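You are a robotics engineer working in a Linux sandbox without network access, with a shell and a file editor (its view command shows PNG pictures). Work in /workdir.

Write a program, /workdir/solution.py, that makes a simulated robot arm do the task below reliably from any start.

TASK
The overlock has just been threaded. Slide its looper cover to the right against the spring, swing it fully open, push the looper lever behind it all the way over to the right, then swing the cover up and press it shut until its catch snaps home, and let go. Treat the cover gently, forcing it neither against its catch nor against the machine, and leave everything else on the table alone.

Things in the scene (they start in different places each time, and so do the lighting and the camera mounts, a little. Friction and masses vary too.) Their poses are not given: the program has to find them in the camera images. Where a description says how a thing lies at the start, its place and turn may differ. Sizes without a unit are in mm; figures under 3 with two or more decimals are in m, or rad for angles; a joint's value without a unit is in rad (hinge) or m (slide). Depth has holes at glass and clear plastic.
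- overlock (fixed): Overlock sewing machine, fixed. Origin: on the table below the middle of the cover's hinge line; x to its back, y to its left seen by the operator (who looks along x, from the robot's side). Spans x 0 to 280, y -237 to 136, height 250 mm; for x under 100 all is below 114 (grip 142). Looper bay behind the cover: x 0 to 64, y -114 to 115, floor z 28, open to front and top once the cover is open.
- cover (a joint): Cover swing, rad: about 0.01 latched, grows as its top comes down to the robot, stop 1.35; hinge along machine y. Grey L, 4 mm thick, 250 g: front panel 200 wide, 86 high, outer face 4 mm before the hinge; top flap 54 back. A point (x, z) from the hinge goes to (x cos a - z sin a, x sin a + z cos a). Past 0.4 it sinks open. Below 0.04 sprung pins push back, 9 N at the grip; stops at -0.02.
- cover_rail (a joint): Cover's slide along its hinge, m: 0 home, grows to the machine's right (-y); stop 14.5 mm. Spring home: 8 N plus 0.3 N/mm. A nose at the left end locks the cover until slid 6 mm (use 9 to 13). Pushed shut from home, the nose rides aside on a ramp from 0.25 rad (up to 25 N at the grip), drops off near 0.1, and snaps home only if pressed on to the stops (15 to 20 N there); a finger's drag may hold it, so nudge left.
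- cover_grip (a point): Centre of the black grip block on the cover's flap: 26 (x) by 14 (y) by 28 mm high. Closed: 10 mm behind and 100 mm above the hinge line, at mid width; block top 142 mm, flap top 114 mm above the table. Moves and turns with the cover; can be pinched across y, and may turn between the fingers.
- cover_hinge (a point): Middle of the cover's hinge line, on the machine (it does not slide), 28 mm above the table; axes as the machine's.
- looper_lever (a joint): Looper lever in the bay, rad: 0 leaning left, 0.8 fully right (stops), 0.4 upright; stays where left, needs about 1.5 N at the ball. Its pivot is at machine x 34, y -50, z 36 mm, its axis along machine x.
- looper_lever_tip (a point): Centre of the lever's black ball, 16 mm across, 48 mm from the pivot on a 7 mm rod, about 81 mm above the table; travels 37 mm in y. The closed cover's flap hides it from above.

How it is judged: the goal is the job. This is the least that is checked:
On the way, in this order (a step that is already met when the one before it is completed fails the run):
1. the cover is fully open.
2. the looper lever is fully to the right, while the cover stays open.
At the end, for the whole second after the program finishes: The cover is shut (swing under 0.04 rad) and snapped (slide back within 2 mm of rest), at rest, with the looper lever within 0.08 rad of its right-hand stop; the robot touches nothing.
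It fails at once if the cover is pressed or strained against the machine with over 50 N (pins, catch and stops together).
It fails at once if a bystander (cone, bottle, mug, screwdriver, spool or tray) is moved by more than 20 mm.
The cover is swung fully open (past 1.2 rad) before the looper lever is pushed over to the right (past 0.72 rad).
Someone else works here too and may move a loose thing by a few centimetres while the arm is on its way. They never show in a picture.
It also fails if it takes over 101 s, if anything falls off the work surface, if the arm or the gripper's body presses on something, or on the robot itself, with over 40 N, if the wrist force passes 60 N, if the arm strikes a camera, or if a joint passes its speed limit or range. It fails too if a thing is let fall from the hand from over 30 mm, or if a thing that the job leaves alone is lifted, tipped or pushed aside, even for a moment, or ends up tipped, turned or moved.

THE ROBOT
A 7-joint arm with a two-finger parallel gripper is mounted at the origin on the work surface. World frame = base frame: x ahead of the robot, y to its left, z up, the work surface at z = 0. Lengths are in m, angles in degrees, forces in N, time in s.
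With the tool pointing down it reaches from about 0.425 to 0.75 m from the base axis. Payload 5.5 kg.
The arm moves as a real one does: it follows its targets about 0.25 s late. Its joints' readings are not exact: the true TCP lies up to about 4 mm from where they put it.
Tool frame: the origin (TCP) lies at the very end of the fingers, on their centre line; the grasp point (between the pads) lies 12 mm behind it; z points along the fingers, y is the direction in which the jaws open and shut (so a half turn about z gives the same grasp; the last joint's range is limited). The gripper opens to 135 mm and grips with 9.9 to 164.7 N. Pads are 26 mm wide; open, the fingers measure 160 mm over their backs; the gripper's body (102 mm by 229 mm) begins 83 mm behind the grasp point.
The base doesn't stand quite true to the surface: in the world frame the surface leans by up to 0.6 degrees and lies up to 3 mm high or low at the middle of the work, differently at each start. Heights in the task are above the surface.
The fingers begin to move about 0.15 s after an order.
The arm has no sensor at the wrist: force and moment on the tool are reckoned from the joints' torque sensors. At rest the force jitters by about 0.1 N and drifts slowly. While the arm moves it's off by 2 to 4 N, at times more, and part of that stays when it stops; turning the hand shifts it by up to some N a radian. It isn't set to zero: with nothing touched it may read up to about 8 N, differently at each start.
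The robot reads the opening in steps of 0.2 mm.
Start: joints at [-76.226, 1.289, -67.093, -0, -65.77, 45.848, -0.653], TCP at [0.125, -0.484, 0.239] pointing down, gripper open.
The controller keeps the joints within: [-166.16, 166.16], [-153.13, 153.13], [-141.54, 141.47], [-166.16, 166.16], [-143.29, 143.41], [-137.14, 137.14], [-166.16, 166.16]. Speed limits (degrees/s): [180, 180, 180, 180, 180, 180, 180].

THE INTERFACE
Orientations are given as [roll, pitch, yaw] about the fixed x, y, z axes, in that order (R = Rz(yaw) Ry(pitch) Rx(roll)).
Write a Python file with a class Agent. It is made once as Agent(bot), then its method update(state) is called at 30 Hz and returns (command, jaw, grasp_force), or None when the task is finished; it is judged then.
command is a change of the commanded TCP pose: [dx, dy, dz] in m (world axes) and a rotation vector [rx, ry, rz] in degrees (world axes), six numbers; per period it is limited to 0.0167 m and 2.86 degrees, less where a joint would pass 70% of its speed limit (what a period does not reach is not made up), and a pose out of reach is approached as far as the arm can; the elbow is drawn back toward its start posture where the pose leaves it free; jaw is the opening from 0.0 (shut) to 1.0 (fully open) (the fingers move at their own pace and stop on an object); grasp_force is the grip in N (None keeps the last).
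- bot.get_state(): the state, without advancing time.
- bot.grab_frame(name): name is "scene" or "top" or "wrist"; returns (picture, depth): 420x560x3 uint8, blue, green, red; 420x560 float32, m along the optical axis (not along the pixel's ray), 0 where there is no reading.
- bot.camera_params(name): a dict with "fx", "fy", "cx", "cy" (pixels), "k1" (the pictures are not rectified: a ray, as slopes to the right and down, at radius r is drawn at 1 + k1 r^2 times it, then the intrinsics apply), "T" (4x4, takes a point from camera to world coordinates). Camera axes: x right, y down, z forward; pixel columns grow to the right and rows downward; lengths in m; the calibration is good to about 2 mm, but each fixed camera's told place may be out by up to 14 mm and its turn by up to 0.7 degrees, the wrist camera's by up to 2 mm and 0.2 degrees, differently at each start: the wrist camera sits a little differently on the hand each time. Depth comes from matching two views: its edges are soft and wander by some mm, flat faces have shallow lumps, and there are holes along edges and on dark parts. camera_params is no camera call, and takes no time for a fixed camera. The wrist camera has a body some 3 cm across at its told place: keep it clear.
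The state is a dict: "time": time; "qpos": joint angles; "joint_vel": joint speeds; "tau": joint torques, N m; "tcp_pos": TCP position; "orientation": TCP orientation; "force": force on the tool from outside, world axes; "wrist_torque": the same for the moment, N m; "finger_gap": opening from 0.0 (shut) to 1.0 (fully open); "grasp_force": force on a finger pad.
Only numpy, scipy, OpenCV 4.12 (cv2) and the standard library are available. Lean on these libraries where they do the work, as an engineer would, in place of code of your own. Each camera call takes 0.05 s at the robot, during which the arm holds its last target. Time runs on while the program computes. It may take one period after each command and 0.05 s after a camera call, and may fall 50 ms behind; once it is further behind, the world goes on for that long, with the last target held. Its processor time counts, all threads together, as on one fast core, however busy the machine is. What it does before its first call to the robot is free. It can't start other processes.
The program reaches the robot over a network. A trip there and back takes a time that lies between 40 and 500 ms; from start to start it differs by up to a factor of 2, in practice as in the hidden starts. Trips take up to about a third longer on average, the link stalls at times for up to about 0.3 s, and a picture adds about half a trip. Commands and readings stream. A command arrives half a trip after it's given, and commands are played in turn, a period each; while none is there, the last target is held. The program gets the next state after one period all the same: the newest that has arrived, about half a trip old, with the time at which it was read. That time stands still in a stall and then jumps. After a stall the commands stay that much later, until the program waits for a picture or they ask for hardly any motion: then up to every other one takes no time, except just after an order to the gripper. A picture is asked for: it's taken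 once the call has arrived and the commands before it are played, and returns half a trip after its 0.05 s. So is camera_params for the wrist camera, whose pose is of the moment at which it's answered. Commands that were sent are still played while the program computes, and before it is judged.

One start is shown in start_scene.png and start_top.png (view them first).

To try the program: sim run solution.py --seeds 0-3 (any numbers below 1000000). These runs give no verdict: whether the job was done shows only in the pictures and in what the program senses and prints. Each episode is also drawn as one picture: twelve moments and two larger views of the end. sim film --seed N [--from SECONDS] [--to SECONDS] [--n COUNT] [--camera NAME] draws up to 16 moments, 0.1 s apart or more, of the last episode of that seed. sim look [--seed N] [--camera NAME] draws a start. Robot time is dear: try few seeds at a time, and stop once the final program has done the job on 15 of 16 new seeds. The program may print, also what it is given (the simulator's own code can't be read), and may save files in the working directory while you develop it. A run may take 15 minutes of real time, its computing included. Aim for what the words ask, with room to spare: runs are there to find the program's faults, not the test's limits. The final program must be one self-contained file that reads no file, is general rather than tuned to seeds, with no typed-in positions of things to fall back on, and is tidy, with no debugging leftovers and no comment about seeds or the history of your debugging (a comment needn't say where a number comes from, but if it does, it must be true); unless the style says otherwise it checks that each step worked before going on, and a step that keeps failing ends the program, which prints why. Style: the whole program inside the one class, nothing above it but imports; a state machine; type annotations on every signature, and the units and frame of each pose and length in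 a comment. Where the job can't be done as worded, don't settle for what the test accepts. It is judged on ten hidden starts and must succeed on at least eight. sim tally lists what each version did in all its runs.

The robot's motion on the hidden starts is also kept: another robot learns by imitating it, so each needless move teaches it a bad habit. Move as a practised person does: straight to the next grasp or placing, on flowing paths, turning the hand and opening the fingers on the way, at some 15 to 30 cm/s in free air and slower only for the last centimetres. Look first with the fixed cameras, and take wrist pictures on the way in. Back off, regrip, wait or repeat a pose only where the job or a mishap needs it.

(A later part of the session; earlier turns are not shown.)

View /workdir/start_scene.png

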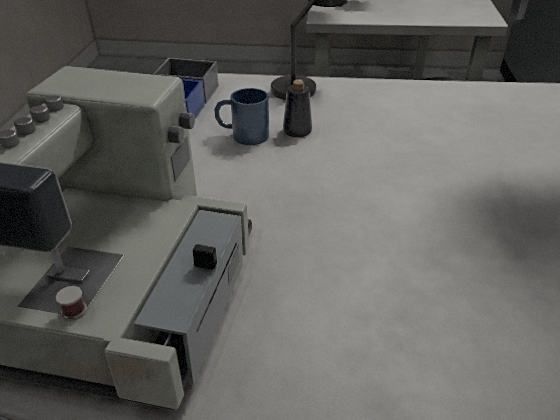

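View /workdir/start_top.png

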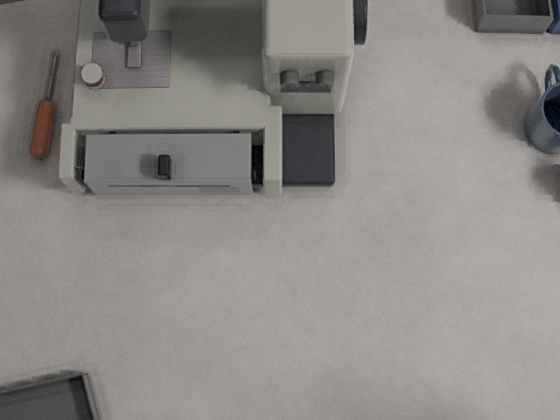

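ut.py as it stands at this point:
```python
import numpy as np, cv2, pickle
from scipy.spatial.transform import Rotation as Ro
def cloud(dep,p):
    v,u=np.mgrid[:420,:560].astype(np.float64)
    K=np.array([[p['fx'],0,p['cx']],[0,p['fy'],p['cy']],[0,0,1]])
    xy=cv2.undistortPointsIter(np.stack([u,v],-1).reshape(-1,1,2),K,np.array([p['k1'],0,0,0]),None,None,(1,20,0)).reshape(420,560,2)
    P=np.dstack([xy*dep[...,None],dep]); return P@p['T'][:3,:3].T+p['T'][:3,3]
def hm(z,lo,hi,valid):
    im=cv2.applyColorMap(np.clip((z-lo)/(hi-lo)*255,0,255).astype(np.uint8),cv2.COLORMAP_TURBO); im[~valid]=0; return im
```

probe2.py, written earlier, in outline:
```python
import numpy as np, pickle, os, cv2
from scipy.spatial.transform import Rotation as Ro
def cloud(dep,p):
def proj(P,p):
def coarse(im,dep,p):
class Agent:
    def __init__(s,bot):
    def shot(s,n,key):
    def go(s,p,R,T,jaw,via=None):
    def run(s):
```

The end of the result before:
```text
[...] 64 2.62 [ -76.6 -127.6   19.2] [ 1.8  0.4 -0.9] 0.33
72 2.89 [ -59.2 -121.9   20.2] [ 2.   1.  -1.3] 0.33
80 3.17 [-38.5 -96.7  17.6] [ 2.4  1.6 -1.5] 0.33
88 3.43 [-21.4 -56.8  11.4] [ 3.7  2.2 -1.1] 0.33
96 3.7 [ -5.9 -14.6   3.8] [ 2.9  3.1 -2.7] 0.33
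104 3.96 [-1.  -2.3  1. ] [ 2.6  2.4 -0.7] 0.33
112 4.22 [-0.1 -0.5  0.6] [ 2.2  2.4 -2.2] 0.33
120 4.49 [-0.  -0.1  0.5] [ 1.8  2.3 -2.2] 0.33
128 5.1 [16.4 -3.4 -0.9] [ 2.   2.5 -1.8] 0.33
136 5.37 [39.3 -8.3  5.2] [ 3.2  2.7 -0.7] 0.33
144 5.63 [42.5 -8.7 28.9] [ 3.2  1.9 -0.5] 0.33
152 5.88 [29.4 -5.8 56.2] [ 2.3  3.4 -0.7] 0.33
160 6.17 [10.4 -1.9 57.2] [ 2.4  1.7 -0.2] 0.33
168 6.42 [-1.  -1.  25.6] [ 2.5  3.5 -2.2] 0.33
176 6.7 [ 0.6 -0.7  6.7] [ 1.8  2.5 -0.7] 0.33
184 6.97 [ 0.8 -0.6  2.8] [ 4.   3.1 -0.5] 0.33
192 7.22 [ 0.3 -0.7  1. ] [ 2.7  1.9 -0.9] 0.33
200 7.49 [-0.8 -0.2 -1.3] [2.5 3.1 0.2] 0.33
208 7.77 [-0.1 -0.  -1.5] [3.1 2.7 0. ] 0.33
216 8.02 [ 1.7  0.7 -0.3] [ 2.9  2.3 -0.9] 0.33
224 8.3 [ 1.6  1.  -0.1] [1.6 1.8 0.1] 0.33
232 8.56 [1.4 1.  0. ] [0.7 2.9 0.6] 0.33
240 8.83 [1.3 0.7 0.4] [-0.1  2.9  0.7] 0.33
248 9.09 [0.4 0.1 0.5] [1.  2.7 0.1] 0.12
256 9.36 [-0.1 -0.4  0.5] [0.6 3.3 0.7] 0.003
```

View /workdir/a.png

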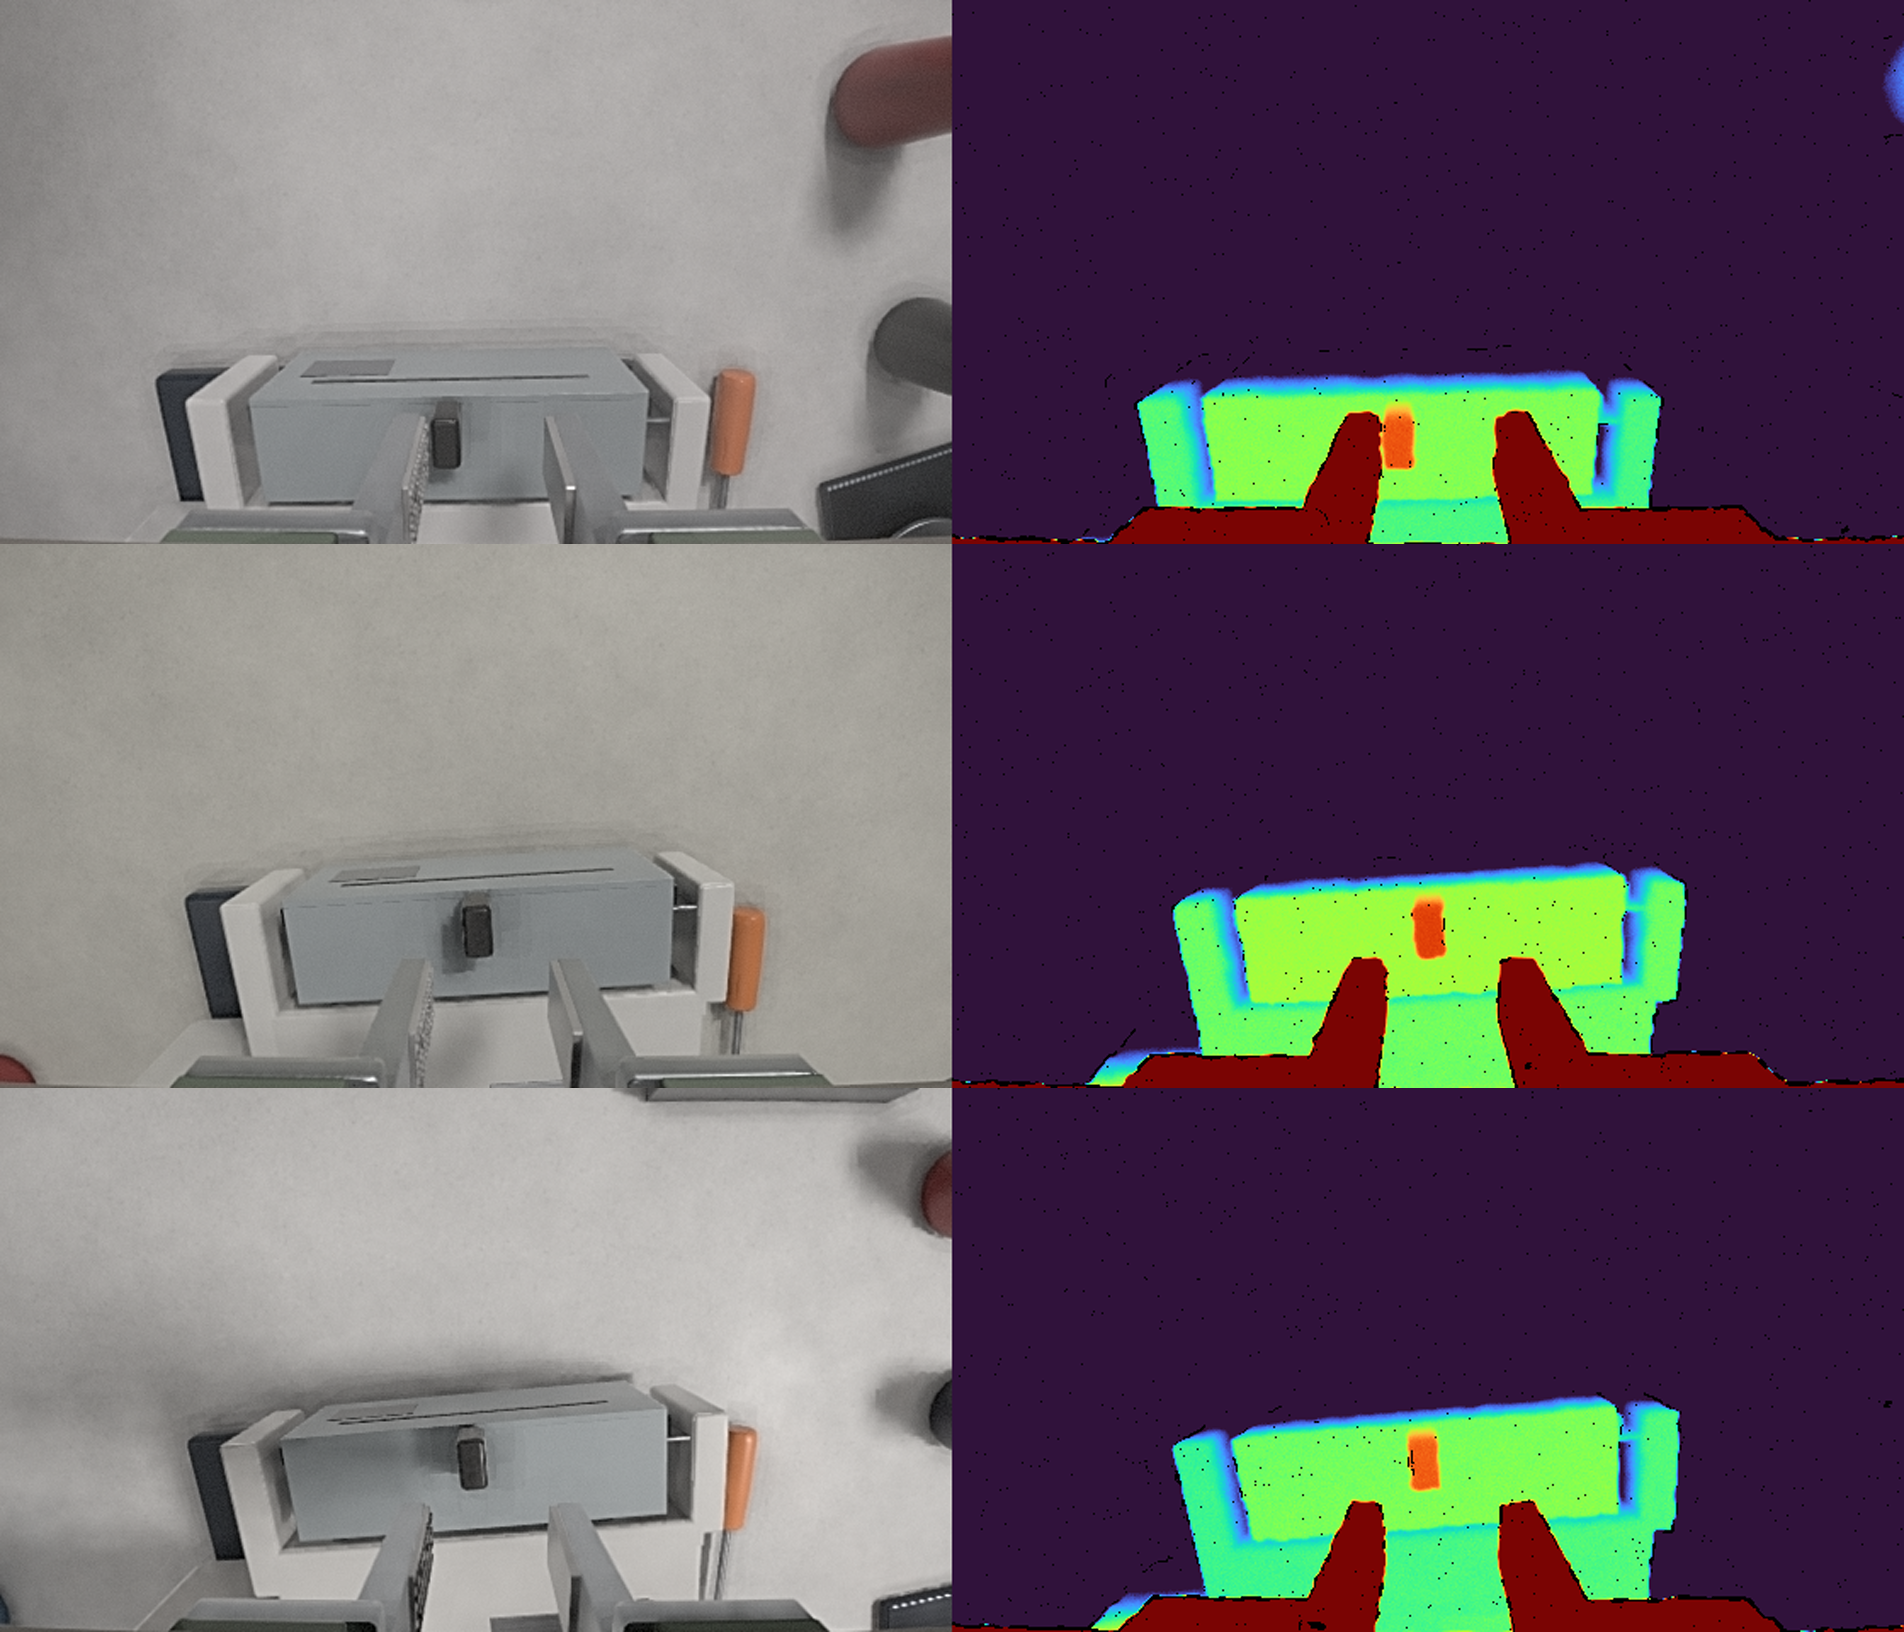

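```bash
cd /workdir; cat > v4.py <<'E'
from ut import *
import glob
from probe2 import proj
d=pickle.load(open('data/q1.pkl','rb')); im,dep,p=d['s2']
a=cv2.resize(im[100:400,130:560],None,fx=3,fy=3,interpolation=cv2.INTER_CUBIC)
rows=[a]
for i in range(3):
    d=pickle.load(open(f'data/q{i}.pkl','rb')); im=d['w1'][0]
    rows.append(cv2.resize(im[190:310,120:442],(1290,480),interpolation=cv2.INTER_CUBIC))
cv2.imwrite('a.png',np.vstack(rows))
E
python3 v4.py
```

View /workdir/a.png

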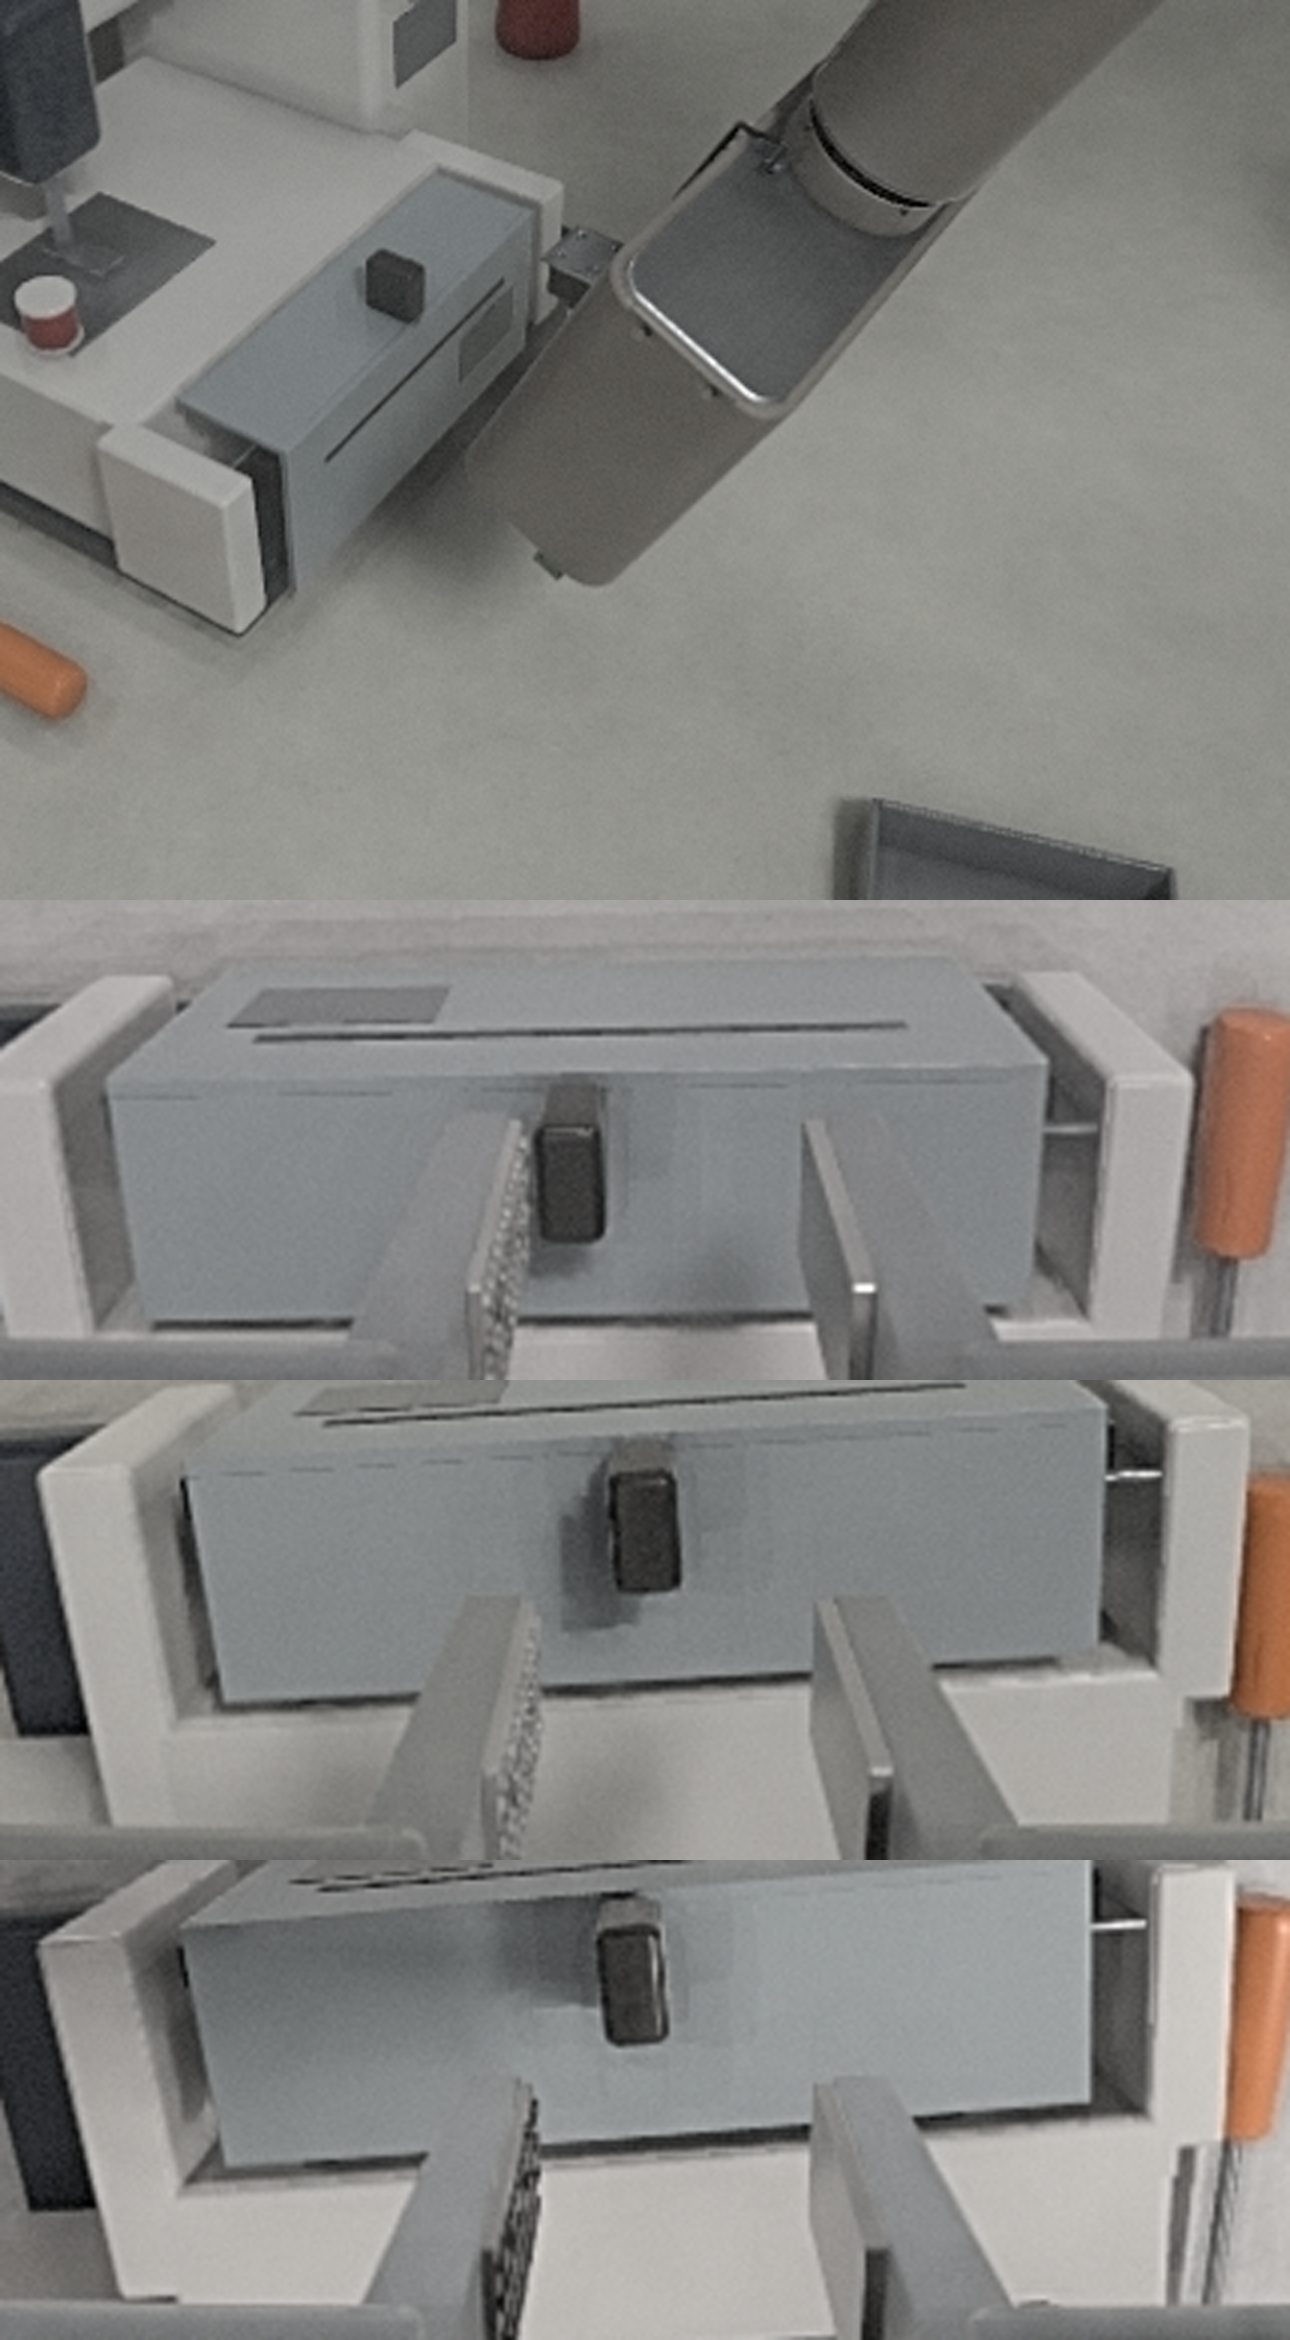

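```bash
cd /workdir; cat > v5.py <<'E'
from ut import *
from probe2 import proj
from scipy.ndimage import gaussian_filter1d, map_coordinates
np.set_printoptions(suppress=True,linewidth=200,precision=2)
def plane(P,z0):
    c=np.array([0,0,z0]);A=np.c_[P[:,:2],np.ones(len(P))]
    for tol in (.02,.008,.004):
        m=abs(A@c-P[:,2])<tol; c=np.linalg.lstsq(A[m],P[m,2],rcond=None)[0]
    return c
def edge(lab,p,a,b,n,offs):
    P=np.linspace(a,b,40)[:,None]+offs[None,:,None]*n
    uv=proj(P,p).astype(np.float32); s=cv2.remap(lab,uv[...,0],uv[...,1],cv2.INTER_CUBIC)
    return np.gradient(gaussian_filter1d(s,2,axis=1),axis=1)
for i in range(3):
    d=pickle.load(open(f'data/q{i}.pkl','rb'))
    im,dep,p=d['s2']; st=d['s2_st']; R=Ro.from_euler('xyz',st['orientation'],degrees=True); Q=R.inv().apply(cloud(dep,p)[dep>0]-st['tcp_pos'])
    m=(abs(Q[:,1])<.04)&(Q[:,2]<-.13)&(Q[:,2]>-.3)&(Q[:,0]<-.065)&(Q[:,0]>-.13); print('bracket',np.percentile(Q[m],[2,98],axis=0)*1e3 if m.any() else 0)
    im,dep,p=d['w1']; o,yaw=d['coarse']; W=cloud(dep,p); P=W[dep>0]
    c=plane(P[::10],o[2]); print('plane',c*1e3, 'z',(c[:2]@o[:2]+c[2])*1e3)
    n=np.r_[-c[:2],1];n/=np.linalg.norm(n)
    def fr(yaw):
        x=np.array([np.cos(yaw),np.sin(yaw),0]);x-=n*(x@n);x/=np.linalg.norm(x);return np.c_[x,np.cross(n,x),n]
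    o=o.copy();o[2]=c[:2]@o[:2]+c[2]
    Q=(P-o)@fr(yaw); g=Q[(abs(Q[:,2]-.14)<.008)&(np.hypot(Q[:,0]-.009,Q[:,1])<.05)]
    o=o+fr(yaw)@np.r_[g[:,:2].mean(0)-[.009,0],0]; print('griptop',np.median(g[:,2])*1e3)
    Q=(P-o)@fr(yaw); f=Q[(abs(Q[:,2]-.075)<.025)&(abs(Q[:,0])<.025)&(abs(Q[:,1])<.085)]
    k=np.polyfit(f[:,1],f[:,0],1); yaw-=np.arctan(k[0]); print('yaw',np.degrees(yaw),'front',k[1]*1e3)
    Rm=fr(yaw);Q=(P-o)@Rm; f=Q[(abs(Q[:,2]-.114)<.006)&(abs(Q[:,0]-.023)<.02)&(abs(Q[:,1])<.09)]
    cf=plane(f,.114); print('flap',cf*1e3); z=np.median(f[:,2])
    lab=cv2.cvtColor(im.astype(np.float32)/255,cv2.COLOR_BGR2Lab); offs=np.arange(-.006,.00601,.0002); w=lambda *a:o+Rm@a
    for nm,a,b,nn in (('L',w(0,.1,z),w(.045,.1,z),Rm[:,1]),('R',w(0,-.1,z),w(.045,-.1,z),Rm[:,1]),('BL',w(.049,.06,z),w(.049,.095,z),Rm[:,0]),('BR',w(.049,-.06,z),w(.049,-.095,z),Rm[:,0]),('gB',w(.022,-.004,z+.028),w(.022,.004,z+.028),Rm[:,0]),('gL',w(0,.007,z+.028),w(.018,.007,z+.028),Rm[:,1]),('gR',w(0,-.007,z+.028),w(.018,-.007,z+.028),Rm[:,1])):
        G=edge(lab,p,a,b,nn,offs); print(nm,[(round(offs[e.argmax()]*1e3,1),round(float(e.max()),2)) for e in (abs(G[...,0]).mean(0),abs(G[...,2].mean(0)),-G[...,0].mean(0))])
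print('fingers')
for f in [f'p{i}' for i in range(6)]+['q0','q1','q2']:
    d=pickle.load(open(f'data/{f}.pkl','rb')); im,dep,p=d['wrist'] if f[0]=='p' else d['w0']; st=d.get('state') or d['w0_st']
    R=Ro.from_euler('xyz',st['orientation'],degrees=True).as_matrix(); w=lambda *a:st['tcp_pos']+R@a
    lab=cv2.cvtColor(im.astype(np.float32)/255,cv2.COLOR_BGR2Lab); r=[]
    for nm,a,b,nn in (('L',w(-.009,.0675,0),w(.009,.0675,0),R[:,1]),('R',w(-.009,-.0675,0),w(.009,-.0675,0),R[:,1]),('Lo',w(.013,.072,0),w(.013,.076,0),R[:,0]),('Ro',w(.013,-.072,0),w(.013,-.076,0),R[:,0])):
        e=abs(edge(lab,p,a,b,nn,offs)[...,0].mean(0)); r.append((nm,round(offs[e.argmax()]*1e3,1),round(float(e.max()),2)))
    Q=(cloud(dep,p)[dep>0]-st['tcp_pos'])@R; m=(abs(Q[:,0])<.008)&(Q[:,2]>-.035)&(Q[:,2]<-.008)
    print(f,*[f'{a} {b} {c};' for a,b,c in r],'depth',np.median(Q[m&(Q[:,1]>0),1]).round(4),np.median(Q[m&(Q[:,1]<0),1]).round(4))
E
python3 v5.py
```

```text
bracket 0
plane [-6.75 -2.32  7.27] z 2.970553049639913
griptop 141.4210534259121
yaw -10.957737663648867 front -2.016236412460973
flap [ 14.88   0.28 114.  ]
L [(np.float64(-2.4), 2.93), (np.float64(-1.8), 0.07), (np.float64(-2.4), 2.93)]
R [(np.float64(-2.0), 2.24), (np.float64(-2.8), 0.1), (np.float64(-4.0), 0.41)]
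BL [(np.float64(2.2), 0.86), (np.float64(4.6), 0.02), (np.float64(2.2), 0.77)]
BR [(np.float64(5.6), 0.41), (np.float64(5.4), 0.03), (np.float64(5.8), 0.05)]
gB [(np.float64(0.4), 2.83), (np.float64(1.6), 0.07), (np.float64(2.0), 0.31)]
gL [(np.float64(-2.6), 4.65), (np.float64(-1.8), 0.08), (np.float64(-4.6), 1.38)]
gR [(np.float64(-1.6), 3.07), (np.float64(-4.4), 0.07), (np.float64(-1.6), 3.07)]
bracket 0
plane [-0.42  1.69  5.28] z 5.013150859765416
griptop 142.1548383719039
yaw -23.633292357978686 front -5.020414739519055
flap [ 18.14  -0.21 114.38]
L [(np.float64(-0.4), 4.49), (np.float64(0.2), 0.11), (np.float64(-0.4), 4.28)]
R [(np.float64(-0.8), 5.2), (np.float64(-2.2), 0.11), (np.float64(-5.2), 2.03)]
BL [(np.float64(3.6), 3.09), (np.float64(4.0), 0.14), (np.float64(3.6), 3.07)]
BR [(np.float64(4.2), 4.04), (np.float64(4.8), 0.13), (np.float64(4.2), 4.04)]
gB [(np.float64(-2.2), 4.72), (np.float64(-3.2), 0.11), (np.float64(-3.6), 0.61)]
gL [(np.float64(-1.0), 5.8), (np.float64(-1.4), 0.09), (np.float64(-2.8), 1.14)]
gR [(np.float64(-0.2), 3.05), (np.float64(0.4), 0.07), (np.float64(-0.2), 3.05)]
bracket 0
plane [2.44 7.79 0.08] z 1.770654401040862
griptop 141.4720654431797
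yaw -1.203230325318198 front -4.8860425441251545
flap [ 16.05  -0.44 114.17]
L [(np.float64(-0.4), 6.11), (np.float64(0.6), 0.08), (np.float64(-0.4), 6.11)]
R [(np.float64(-0.8), 3.31), (np.float64(-1.0), 0.08), (np.float64(-2.4), 0.64)]
BL [(np.float64(4.2), 5.93), (np.float64(5.0), 0.1), (np.float64(4.2), 5.93)]
BR [(np.float64(4.6), 4.01), (np.float64(5.2), 0.09), (np.float64(4.6), 4.01)]
gB [(np.float64(-2.2), 5.83), (np.float64(-2.4), 0.1), (np.float64(-3.8), 1.32)]
gL [(np.float64(-1.2), 5.16), (np.float64(0.2), 0.1), (np.float64(-2.6), 3.49)]
gR [(np.float64(-0.0), 5.04), (np.float64(0.4), 0.06), (np.float64(-0.0), 5.04)]
fingers
p0 L 0.4 3.96; R -1.8 1.81; Lo 0.2 2.51; Ro 0.2 2.36; depth 0.0674 -0.0685
p1 L -1.2 2.01; R -3.2 4.64; Lo -0.6 1.69; Ro -0.6 2.14; depth 0.0658 -0.0696
p2 L 0.8 3.8; R -1.2 3.63; Lo -1.0 2.43; Ro -1.2 2.92; depth 0.0679 -0.0679
p3 L 0.6 4.25; R -1.2 2.56; Lo -1.2 2.76; Ro -1.0 2.95; depth 0.0677 -0.0683
p4 L -0.6 0.82; R -1.0 4.68; Lo -1.8 0.46; Ro 1.0 2.28; depth 0.0673 -0.0684
p5 L 0.4 5.1; R -0.6 2.59; Lo 1.8 3.03; Ro 2.4 1.49; depth 0.0676 -0.0678
q0 L -1.2 2.04; R -3.2 4.7; Lo -0.4 1.85; Ro -0.8 2.09; depth 0.0658 -0.0697
q1 L 0.8 3.81; R -1.2 3.67; Lo -1.0 2.43; Ro -1.2 3.02; depth 0.0679 -0.0676
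q2 L 0.6 4.29; R -1.2 2.53; Lo -1.2 2.58; Ro -1.0 2.89; depth 0.0676 -0.0681
```

```bash
cd /workdir; cat > solution.py <<'E'
from collections import deque
from typing import Any, Callable, Generator, Optional

import cv2
import numpy as np
from scipy.interpolate import BSpline
from scipy.ndimage import gaussian_filter1d
from scipy.spatial.transform import Rotation


class Agent:
    """Opens an overlock's looper cover, throws the looper lever and latches the cover again.

    A state machine: each state is a generator that yields one command a period and returns the
    next state's name. The hand points down throughout, and the pinched grip turns between the pads.

    Units: m, rad, N, s. Frames: "world" is the robot's base; "machine" has its origin on the table
    under the middle of the hinge, x to the machine's back, y to its left, z up; "cover" is the
    machine frame moved to the hinge and swung with the cover; "tool" has its origin at the TCP.
    """

    Command = tuple[np.ndarray, float, float]  # TCP step (world, m and degrees), jaw (0..1), grip (N)
    Motion = Generator[Command, None, None]
    State = Generator[Command, None, str]

    class Fault(Exception):
        """A mishap after which the job cannot safely go on."""

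    # The machine: lengths in m, machine frame unless noted; swings in rad.
    HINGE_Z = 0.028
    BED_Z = 0.108
    FLAP_Z = 0.114
    GRIP_TOP_Z = 0.142
    GRIP_X = 0.009  # grip centre with the cover latched
    GRIP_WIDTH = 0.014
    PANEL_X = -0.0047  # front panel's outer face at mid height with the cover latched
    COVER_HALF_WIDTH = 0.100
    SWING_LATCHED = 0.015
    SWING_OPEN = 1.35
    SWING_STOP = -0.02
    LEVER_PIVOT = np.array([0.034, -0.050, 0.036])
    LEVER_LENGTH = 0.048
    LEVER_LEAN = 0.4  # rad from upright to either stop
    BALL_RADIUS = 0.008

    # The hand: lengths in m, tool frame.
    JAW_SPAN = 0.135
    FINGER_THICKNESS = 0.0125
    PINCH_DEPTH = 0.008  # from the TCP back to the spot about which the grip turns
    TOOL_DOWN = Rotation.from_euler("y", np.pi)  # tool in the machine frame, camera on the robot's side

    # The plan: lengths in m.
    PINCH_SPOT = np.array([0.010, 0.106])  # (x, z), cover frame: on the grip, 20 mm above the flap
    LOOK_POINT = np.array([0.010, 0.0, 0.195])  # TCP for pictures of the shut cover, machine frame
    SLIDE_FREE = 0.011  # slide at which the nose clears the catch
    SLIDE_REST = 0.001  # slide at which the cover is held just off its home stop
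    OVER_FLAP_Z = 0.150  # spline height that lifts the TCP over the open cover, machine frame
    PUSH_Z = 0.074  # TCP height for pushing the ball, machine frame
    GAP_LOOK = 0.075  # jaw opening that leaves the grip and the flap's ends in view
    GAP_READY = 0.034  # jaw opening around the grip

    # Speeds in m/s, acceleration in m/s^2, forces in N, period in s.
    FREE_SPEED = 0.28
    SWING_SPEED = 0.12
    NEAR_SPEED = 0.05
    TOUCH_SPEED = 0.02
    ACCELERATION = 0.6
    PINCH_FORCE = 22.0
    PRESS_FORCE = 18.0
    LEVER_STOP_FORCE = 5.0
    FORCE_LIMIT = 35.0
    PERIOD = 1 / 30
    MAX_TRIES = 3

    def __init__(self, bot: Any) -> None:
        self.bot = bot
        self.state: dict = bot.get_state()
        self.history: deque = deque([self.state], maxlen=4)  # the latest distinct readings
        self.target = np.array(self.state["tcp_pos"])  # commanded TCP position, world, m
        self.turn = self._tool_rotation()  # commanded TCP orientation, world
        self.gap = self.JAW_SPAN  # commanded jaw opening, m
        self.origin = np.zeros(3)  # machine origin, world, m
        self.axes = Rotation.identity()  # machine axes, world
        self.camera_shift = 0.0  # error of the wrist camera's told place along tool y, m
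        self.force_zero = np.array(self.state["force"])  # reading with nothing touched, world, N
        self.tries: dict[str, int] = {}
        self.states: dict[str, Callable[[], Agent.State]] = {
            "survey": self._survey,
            "locate": self._locate,
            "pinch_shut_cover": self._pinch_shut_cover,
            "slide": self._slide,
            "swing_open": self._swing_open,
            "reach_lever": self._reach_lever,
            "push_lever": self._push_lever,
            "pinch_open_cover": self._pinch_open_cover,
            "swing_shut": self._swing_shut,
            "latch": self._latch,
            "let_go": self._let_go,
        }
        self.phase = "survey"
        self.commands = self._run()

    def update(self, state: dict) -> Optional[Command]:
        self._read(state)
        return next(self.commands, None)

    def _run(self) -> Motion:
        """Steps through the states until the job is done or a fault ends it."""
        try:
            while self.phase != "done":
                self.phase = yield from self.states[self.phase]()
            print("Done: the lever is to the right and the cover is latched.")
        except self.Fault as fault:
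            print(f"Stopped in '{self.phase}': {fault}.")
            self.gap = max(self.gap, self.GAP_READY)
            yield self._step(np.array(self.state["tcp_pos"]), self.turn)

    def _retry(self, state: str, reason: str) -> str:
        """Names the state to go on with after a failed check, unless it has failed too often."""
        self.tries[self.phase] = self.tries.get(self.phase, 0) + 1
        if self.tries[self.phase] >= self.MAX_TRIES:
            raise self.Fault(f"{reason} ({self.MAX_TRIES} tries)")
        print(f"Trying again from '{state}': {reason}.")
        return state

    # ---------------------------------------------------------------- states

    def _survey(self) -> State:
        """Finds the machine roughly with the top camera and brings the hand over the grip."""
        if not self._find_machine():
            yield from self._settle()
            return self._retry("survey", "the top camera does not find the cover")
        self._calibrate_wrist_camera()
        self.gap = self.GAP_LOOK
        start = self._to_machine(self.target)
        in_front = np.array([-0.07, 0.55 * start[1], start[2] + 0.02])  # clear of the column
        yield from self._glide([in_front, self.LOOK_POINT], self.FREE_SPEED)
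        return "locate"

    def _locate(self) -> State:
        """Fixes the machine's pose with the wrist camera."""
        yield from self._settle()
        pose = self._measure_shut_cover()
        if pose is None:
            return self._retry("locate", "the wrist camera does not find the cover")
        self.origin, self.axes = pose
        return "pinch_shut_cover"

    def _pinch_shut_cover(self) -> State:
        self._zero_force()
        self.gap = self.GAP_READY
        spot = self._holding_point(self.SWING_LATCHED, self.SLIDE_REST)
        yield from self._glide([spot + [0, 0, 0.04], spot], self.FREE_SPEED, near=0.015)
        if (yield from self._pinch()):
            return "slide"
        yield from self._withdraw()
        return self._retry("locate", "the fingers missed the grip")

    def _slide(self) -> State:
        yield from self._glide([self._holding_point(self.SWING_LATCHED, self.SLIDE_FREE)], self.NEAR_SPEED)
        yield from self._settle()
        return "swing_open"

    def _swing_open(self) -> State:
        yield from self._swing(self.SWING_LATCHED, self.SWING_OPEN - 0.03)
        yield from self._settle()
        if not self._holds_grip():
            raise self.Fault("the grip slipped out while opening")
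        yield from self._release()
        return "reach_lever"

    def _reach_lever(self) -> State:
        here = self._to_machine(self.target)
        beside = self._pushing_point(-self.LEVER_LEAN) + [0, 0.008, 0]
        yield from self._glide([self._above(here), self._above(beside), beside], self.FREE_SPEED, near=0.015,
                               gap_when_clear=0.0)
        return "push_lever"

    def _push_lever(self) -> State:
        yield from self._settle()
        self._zero_force()
        yield from self._glide([self._pushing_point(self.LEVER_LEAN) + [0, 0.003, 0]], self.NEAR_SPEED)
        yield from self._press(np.array([0, -1.0, 0]), self.LEVER_STOP_FORCE, 0.007)
        self._wrist_view()
        return "pinch_open_cover"

    def _pinch_open_cover(self) -> State:
        here = self._to_machine(self.target)
        spot = self._holding_point(self.SWING_OPEN, self.SLIDE_REST)
        yield from self._glide([self._above(here) + [0, 0.02, 0], self._above(spot), spot], self.FREE_SPEED,
                               near=0.015, gap_when_clear=self.GAP_READY)
        if not (yield from self._pinch()):
            raise self.Fault("missed")
        return "swing_shut"

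    def _swing_shut(self) -> State:
        yield from self._swing(self.SWING_OPEN, self.SWING_LATCHED)
        return "latch"

    def _latch(self) -> State:
        yield from self._press(np.array([1.0, 0, 0]), self.PRESS_FORCE, 0.010)
        here = self._to_machine(self.target)
        yield from self._glide([np.array([here[0], 0.0, here[2]])], self.TOUCH_SPEED)
        yield from self._settle()
        return "let_go"

    def _let_go(self) -> State:
        yield from self._withdraw()
        yield from self._settle()
        pose = self._measure_shut_cover()
        print(self._to_machine(pose[0]) * 1000)
        return "done"

    # ---------------------------------------------------------------- geometry

    def _to_world(self, points: np.ndarray) -> np.ndarray:
        return self.origin + self.axes.apply(points)

    def _to_machine(self, points: np.ndarray) -> np.ndarray:
        return self.axes.apply(points - self.origin, inverse=True)

    def _holding_point(self, swing: float, slide: float) -> np.ndarray:
        """TCP (machine frame, m) that holds the cover at a swing (rad) and a slide (m)."""
        x, z = self.PINCH_SPOT
        cos, sin = np.cos(swing), np.sin(swing)
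        return np.array([x * cos - z * sin, -slide, self.HINGE_Z + x * sin + z * cos - self.PINCH_DEPTH])

    def _pushing_point(self, lean: float) -> np.ndarray:
        """TCP (machine frame, m) at which the shut fingers touch the ball; lean in rad, right of upright."""
        ball_y = self.LEVER_PIVOT[1] - self.LEVER_LENGTH * np.sin(lean)
        return np.array([self.LEVER_PIVOT[0], ball_y + self.BALL_RADIUS + self.FINGER_THICKNESS, self.PUSH_Z])

    def _above(self, point: np.ndarray) -> np.ndarray:
        """The spline point (machine frame, m) over a point, for crossing the open cover."""
        return np.array([point[0], point[1], self.OVER_FLAP_Z])

    # ---------------------------------------------------------------- sensing

    def _read(self, state: dict) -> None:
        self.state = state
        if state["time"] > self.history[-1]["time"]:
            self.history.append(state)

    def _tool_rotation(self) -> Rotation:
        return Rotation.from_euler("xyz", self.state["orientation"], degrees=True)

    def _tcp(self) -> np.ndarray:
        """Measured TCP, machine frame, m."""
        return self._to_machine(np.array(self.state["tcp_pos"]))

    def _opening(self) -> float:
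        """Measured jaw opening, m."""
        return self.state["finger_gap"] * self.JAW_SPAN

    def _holds_grip(self) -> bool:
        return abs(self._opening() - self.GRIP_WIDTH) < 0.003

    def _zero_force(self) -> None:
        self.force_zero = np.mean([state["force"] for state in self.history], axis=0)

    def _force(self) -> np.ndarray:
        """Force of the surroundings on the hand, machine axes, N."""
        reading = np.mean([state["force"] for state in self.history], axis=0)
        return self.axes.apply(reading - self.force_zero, inverse=True)

    # ---------------------------------------------------------------- motion

    def _step(self, position: np.ndarray, turn: Rotation) -> Command:
        """The command that takes the target to a TCP pose (world, m)."""
        change = np.r_[position - self.target, (turn * self.turn.inv()).as_rotvec(degrees=True)]
        self.target, self.turn = position, turn
        return change, self.gap / self.JAW_SPAN, self.PINCH_FORCE

    def _hold(self) -> Command:
        return self._step(self.target, self.turn)

    def _settle(self, least: float = 0.35, most: float = 2.0) -> Motion:
        """Holds the target until the arm has come to rest (times in s)."""
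        start = self.state["time"]
        while self.state["time"] - start < most:
            first, last = self.history[0], self.history[-1]
            moved = np.linalg.norm(np.subtract(last["tcp_pos"], first["tcp_pos"]))
            if last["time"] - start > least and moved < 0.004 * (last["time"] - first["time"]):
                return
            yield self._hold()

    def _follow(self, path: np.ndarray, speed: float, near: float, near_speed: float,
                gap_when_clear: Optional[float] = None) -> Motion:
        """Runs along a dense path (machine frame, m), slowly over its last `near` m.

        The hand turns square to the machine on the way. The jaw goes to `gap_when_clear` (m) once
        the fingertips have risen above the bed.
        """
        steps = np.linalg.norm(np.diff(path, axis=0), axis=1)
        along = np.r_[0, np.cumsum(steps)]
        left = along[-1] - along
        squared_speed = np.minimum.reduce([
            np.full_like(along, speed ** 2),
            2 * self.ACCELERATION * np.minimum(along, left),
            near_speed ** 2 + 2 * self.ACCELERATION * np.maximum(left - near, 0)])
        speeds = np.sqrt(squared_speed)
        times = np.r_[0, np.cumsum(2 * steps / np.maximum(speeds[1:] + speeds[:-1], 1e-9))]
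        first_turn = self.turn
        whole_turn = (self.axes * self.TOOL_DOWN * first_turn.inv()).as_rotvec()
        count = int(times[-1] / self.PERIOD) + 1
        for share in np.arange(1, count + 1) / count:
            point = np.array([np.interp(share * times[-1], times, column) for column in path.T])
            if gap_when_clear is not None and point[2] > self.BED_Z:
                self.gap = gap_when_clear
            turn = Rotation.from_rotvec(whole_turn * self._ease(share)) * first_turn
            yield self._step(self._to_world(point), turn)

    @staticmethod
    def _ease(share: float) -> float:
        share = min(max(share, 0.0), 1.0)
        return share * share * (3 - 2 * share)

    def _glide(self, points: list[np.ndarray], speed: float, near: float = 0.0,
               gap_when_clear: Optional[float] = None) -> Motion:
        """Moves to the last point (machine frame, m) on a spline that rounds off the others."""
        control = np.array([self._to_machine(self.target), *points])
        degree = min(2, len(points))
        knots = np.r_[np.zeros(degree), np.linspace(0, 1, len(control) - degree + 1), np.ones(degree)]
        path = BSpline(knots, control, degree)(np.linspace(0, 1, 200))
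        yield from self._follow(path, speed, near, self.NEAR_SPEED, gap_when_clear)

    def _swing(self, start: float, end: float) -> Motion:
        """Carries the pinched cover between two swings (rad), slid aside while the nose is at the catch."""
        path = []
        for swing in np.linspace(start, end, 200):
            home = self._ease((swing - 0.35) / 0.6)
            path.append(self._holding_point(swing, self.SLIDE_FREE + home * (self.SLIDE_REST - self.SLIDE_FREE)))
        yield from self._follow(np.array(path), self.SWING_SPEED, 0.010, self.NEAR_SPEED)

    def _press(self, direction: np.ndarray, force: float, reach: float) -> Generator[Command, None, bool]:
        """Creeps along a direction (machine axes) until it resists with `force` N, for at most `reach` m."""
        for _ in range(int(reach / (0.003 * self.PERIOD))):
            if -self._force() @ direction > force:
                break
            yield self._step(self.target + self.axes.apply(direction) * 0.003 * self.PERIOD, self.turn)
        yield from self._settle()
        return True

    def _pinch(self) -> Generator[Command, None, bool]:
        """Shuts the fingers as the arm arrives; tells whether they hold the grip."""
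        yield from self._settle(least=0.2)
        self._zero_force()
        self.gap = 0.0
        start = self.state["time"]
        while self.state["time"] - start < 1.5:
            yield self._hold()
            if self.state["grasp_force"] > 0.6 * self.PINCH_FORCE:
                break
        return self._holds_grip()

    def _release(self) -> Motion:
        self.gap = self.GAP_READY
        start = self.state["time"]
        while self._opening() < self.GRIP_WIDTH + 0.004:
            if self.state["time"] - start > 2.0:
                raise self.Fault("the fingers do not open")
            yield self._hold()

    def _withdraw(self) -> Motion:
        """Lets go of the shut cover and rises to where the wrist camera sees it."""
        yield from self._release()
        self.gap = self.GAP_LOOK
        yield from self._glide([self._above(self._to_machine(self.target)), self.LOOK_POINT], self.FREE_SPEED)

    # ---------------------------------------------------------------- vision

    @staticmethod
    def _cloud(depth: np.ndarray, camera: dict) -> np.ndarray:
        """The points (world, m) of every second pixel that has a depth reading."""
        rows, columns = np.nonzero(depth[::2, ::2])
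        pixels = 2.0 * np.c_[columns, rows]
        matrix = np.array([[camera["fx"], 0, camera["cx"]], [0, camera["fy"], camera["cy"]], [0, 0, 1]])
        rays = cv2.undistortPoints(pixels[:, None], matrix, np.array([camera["k1"], 0, 0, 0]))[:, 0]
        points = np.c_[rays, np.ones(len(rays))] * depth[2 * rows, 2 * columns, None]
        return points @ camera["T"][:3, :3].T + camera["T"][:3, 3]

    @staticmethod
    def _sample(image: np.ndarray, camera: dict, points: np.ndarray) -> np.ndarray:
        """The image's values where a grid of points (rows x columns x 3, world, m) appears."""
        local = (points - camera["T"][:3, 3]) @ camera["T"][:3, :3]
        rays = local[..., :2] / local[..., 2:]
        rays *= 1 + camera["k1"] * np.sum(rays ** 2, axis=-1, keepdims=True)
        pixels = rays * [camera["fx"], camera["fy"]] + [camera["cx"], camera["cy"]]
        return cv2.remap(image, pixels.astype(np.float32), None, cv2.INTER_LINEAR)

    @staticmethod
    def _fit_plane(points: np.ndarray, level: float) -> np.ndarray:
        """(a, b, c) of the plane z = a x + b y + c (m) through the points near a level (m)."""
        design = np.c_[points[:, :2], np.ones(len(points))]
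        plane = np.array([0.0, 0.0, level])
        for tolerance in (0.02, 0.008, 0.004):
            close = np.abs(design @ plane - points[:, 2]) < tolerance
            plane = np.linalg.lstsq(design[close], points[close, 2], rcond=None)[0]
        return plane

    def _find_machine(self) -> bool:
        """Sets a rough machine pose: the grip-high bump in the top view that has the cover around it."""
        _, depth = self.bot.grab_frame("top")
        camera = self.bot.camera_params("top")
        points = self._cloud(depth, camera)
        table = self._fit_plane(points[::8], np.percentile(points[:, 2], 30))
        valid = depth[::2, ::2] > 0
        grid = np.zeros((*valid.shape, 3), np.float32)  # world x, world y, height above the table; m
        grid[valid] = points - np.outer(points[:, :2] @ table[:2] + table[2], [0, 0, 1])
        heights = cv2.resize(cv2.medianBlur(grid[..., 2].copy(), 3), depth.shape[::-1])
        bumps = (grid[..., 2] > self.FLAP_Z + 0.010) & (grid[..., 2] < self.GRIP_TOP_Z + 0.015)
        count, labels, stats, _ = cv2.connectedComponentsWithStats(bumps.astype(np.uint8), connectivity=4)

        # Surface points about the grip's foot (machine axes, m): table, flap, bed.
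        strips = [(x, 0.0) for x in (-0.05, -0.03, -0.02, -0.012)] + [(0.08, self.BED_Z)]
        strips += [(x, self.FLAP_Z) for x in (-0.004, 0.0, 0.004, 0.02, 0.04)]
        model = np.array([(x - self.GRIP_X, side * y, z) for x, z in strips
                          for side in (-1, 1) for y in np.linspace(0.02, 0.09, 8)])
        turns = Rotation.from_euler("z", np.arange(-90, 90), degrees=True)
        turned = model @ turns.as_matrix().transpose(0, 2, 1)
        best = 0.012  # largest mean height error that still counts as the cover, m
        found = False
        for label in 1 + np.flatnonzero(stats[1:count, cv2.CC_STAT_AREA] >= 12):
            x, y, _ = grid[labels == label].mean(axis=0)
            foot = np.array([x, y, table @ [x, y, 1]])
            seen = self._sample(heights, camera, turned + foot)
            errors = gaussian_filter1d(np.minimum(np.abs(seen - model[:, 2]), 0.05).mean(axis=1), 2)
            if errors.min() < best:
                best, found = errors.min(), True
                self.axes = turns[int(errors.argmin())]
                self.origin = foot - self.axes.apply([self.GRIP_X, 0, 0])
        return found

    def _wrist_view(self) -> tuple[np.ndarray, np.ndarray, dict]:
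        """With the arm at rest: a grey wrist picture, its points (world, m) and the corrected camera."""
        picture, depth = self.bot.grab_frame("wrist")
        camera = dict(self.bot.camera_params("wrist"))
        camera["T"] = np.array(camera["T"])
        camera["T"][:3, 3] -= self._tool_rotation().apply([0, self.camera_shift, 0])
        grey = cv2.cvtColor(picture, cv2.COLOR_BGR2GRAY).astype(np.float32)
        return grey, self._cloud(depth, camera), camera

    def _calibrate_wrist_camera(self) -> None:
        """Finds the camera's sideways error from the open pads, which lie evenly about the TCP."""
        _, points, _ = self._wrist_view()
        x, y, z = self._tool_rotation().apply(points - self.state["tcp_pos"], inverse=True).T
        on_pads = (np.abs(x) < 0.008) & (-0.035 < z) & (z < -0.008)
        pads = [y[on_pads & (np.abs(y - side * self._opening() / 2) < 0.006)] for side in (-1, 1)]
        if min(len(pad) for pad in pads) >= 10:
            self.camera_shift = float(np.mean([np.median(pad) for pad in pads]))

    def _measure_shut_cover(self) -> Optional[tuple[np.ndarray, Rotation]]:
        """The machine's origin (world, m) and axes as the cover shows them, taking it to be latched."""
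        grey, points, camera = self._wrist_view()

        # The table gives the height and the lean.
        x, y, z = self._to_machine(points).T
        a, b, c = self._fit_plane(np.c_[x, y, z][(x < -0.04) | (np.abs(y) > 0.16)][::4], 0.0)
        origin = self._to_world(np.array([0, 0, c]))
        axes = self.axes * Rotation.from_rotvec([b, -a, 0])

        # The grip's top gives the rough middle.
        x, y, z = axes.apply(points - origin, inverse=True).T
        grip = (np.abs(z - self.GRIP_TOP_Z) < 0.008) & (np.hypot(x - self.GRIP_X, y) < 0.055)
        if grip.sum() < 25:
            return None
        middle = np.array([np.median(x[grip]) - self.GRIP_X, np.median(y[grip]), 0])
        origin = origin + axes.apply(middle)
        x, y = x - middle[0], y - middle[1]

        # The front panel gives the heading and the place along x.
        panel = (np.abs(z - 0.075) < 0.025) & (np.abs(x) < 0.03) & (np.abs(y) < 0.085)
        if panel.sum() < 100:
            return None
        slope, front = np.polyfit(y[panel], x[panel], 1)
        origin = origin + axes.apply([front - self.PANEL_X, 0, 0])
        axes = axes * Rotation.from_euler("z", -np.arctan(slope))

        # The flap's two ends give the place along y.
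        shifts = np.arange(-0.006, 0.006, 0.0002)
        contrast = np.zeros(len(shifts))
        for end in (-self.COVER_HALF_WIDTH, self.COVER_HALF_WIDTH):
            patch = np.stack(np.broadcast_arrays(np.linspace(0, 0.045, 40)[:, None], end + shifts, self.FLAP_Z), -1)
            values = self._sample(grey, camera, origin + patch @ axes.as_matrix().T)
            contrast += np.abs(gaussian_filter1d(values, 2, axis=1, order=1)).mean(axis=0)
        return origin + axes.apply([0, shifts[contrast.argmax()], 0]), axes
E
cat > mkdev.py <<'E'
src=open('solution.py').read()
src+='''

import pickle
_A=Agent
class _Bot:
    def __init__(s,b): s.b=b; s.shots=[]
    def get_state(s): return s.b.get_state()
    def grab_frame(s,n):
        r=s.b.grab_frame(n); s.shots.append([n,*r]); return r
    def camera_params(s,n):
        r=s.b.camera_params(n); s.shots[-1]+= [r,s.ag.state,s.ag.phase,s.ag.origin.copy(),s.ag.axes.as_matrix(),s.ag.camera_shift]; return r
class Agent(_A):
    def __init__(s,bot):
        b=_Bot(bot); b.ag=s; super().__init__(b); s.L=[]; s.tag='%05d'%(abs(s.state['force'][0])*1e4%1e5)
    def update(s,st):
        r=super().update(st)
        s.L.append((s.phase,st['time'],s._to_machine(s.target),s._tcp(),s.axes.apply(st['force']-s.force_zero,inverse=True),st['finger_gap']*135,st['grasp_force'],s.gap,st['qpos']))
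        if r is None:
            pickle.dump((s.L,s.bot.shots),open(f'data/r{s.tag}.pkl','wb')); print('log',s.tag,'origin',s.origin.round(3),'yaw',s.axes.as_euler('xyz',degrees=True).round(1))
        return r
'''
open('dev.py','w').write(src)
E
cat > show.py <<'E'
import pickle,sys,numpy as np
L,S=pickle.load(open(f'data/r{sys.argv[1]}.pkl','rb')); k=int(sys.argv[2]); ph=sys.argv[3:] 
f=lambda v:' '.join(f'{x:7.1f}' for x in v)
for r in L[::k]:
    if (ph and r[0] in ph) or (not ph and r[0]!='survey'): print(f'{r[0][:12]:12} {r[1]:6.2f} c{f(r[2]*1e3)} |m{f(r[3]*1e3)} |F{f(r[4])} |g {r[5]:5.1f} {r[6]:5.1f}')
E
python3 mkdev.py; sim run dev.py --seeds 0
```

```text
seed 0: ran (28.54 s)
  peaks (forces smoothed over 0.04 s; joint_speed as a share of its limit): {'wrist_N': 21.54, 'joint_speed': 0.23}
  printed:
    [-0.27796381 -1.37983212  0.10915501]
    Done: the lever is to the right and the cover is latched.
    log 22301 origin [ 0.59  -0.012  0.005] yaw [  0.1   0.1 -23.5]
seed 0 drawn, picture: /workdir/pics/film_10_0.png
1 run
```

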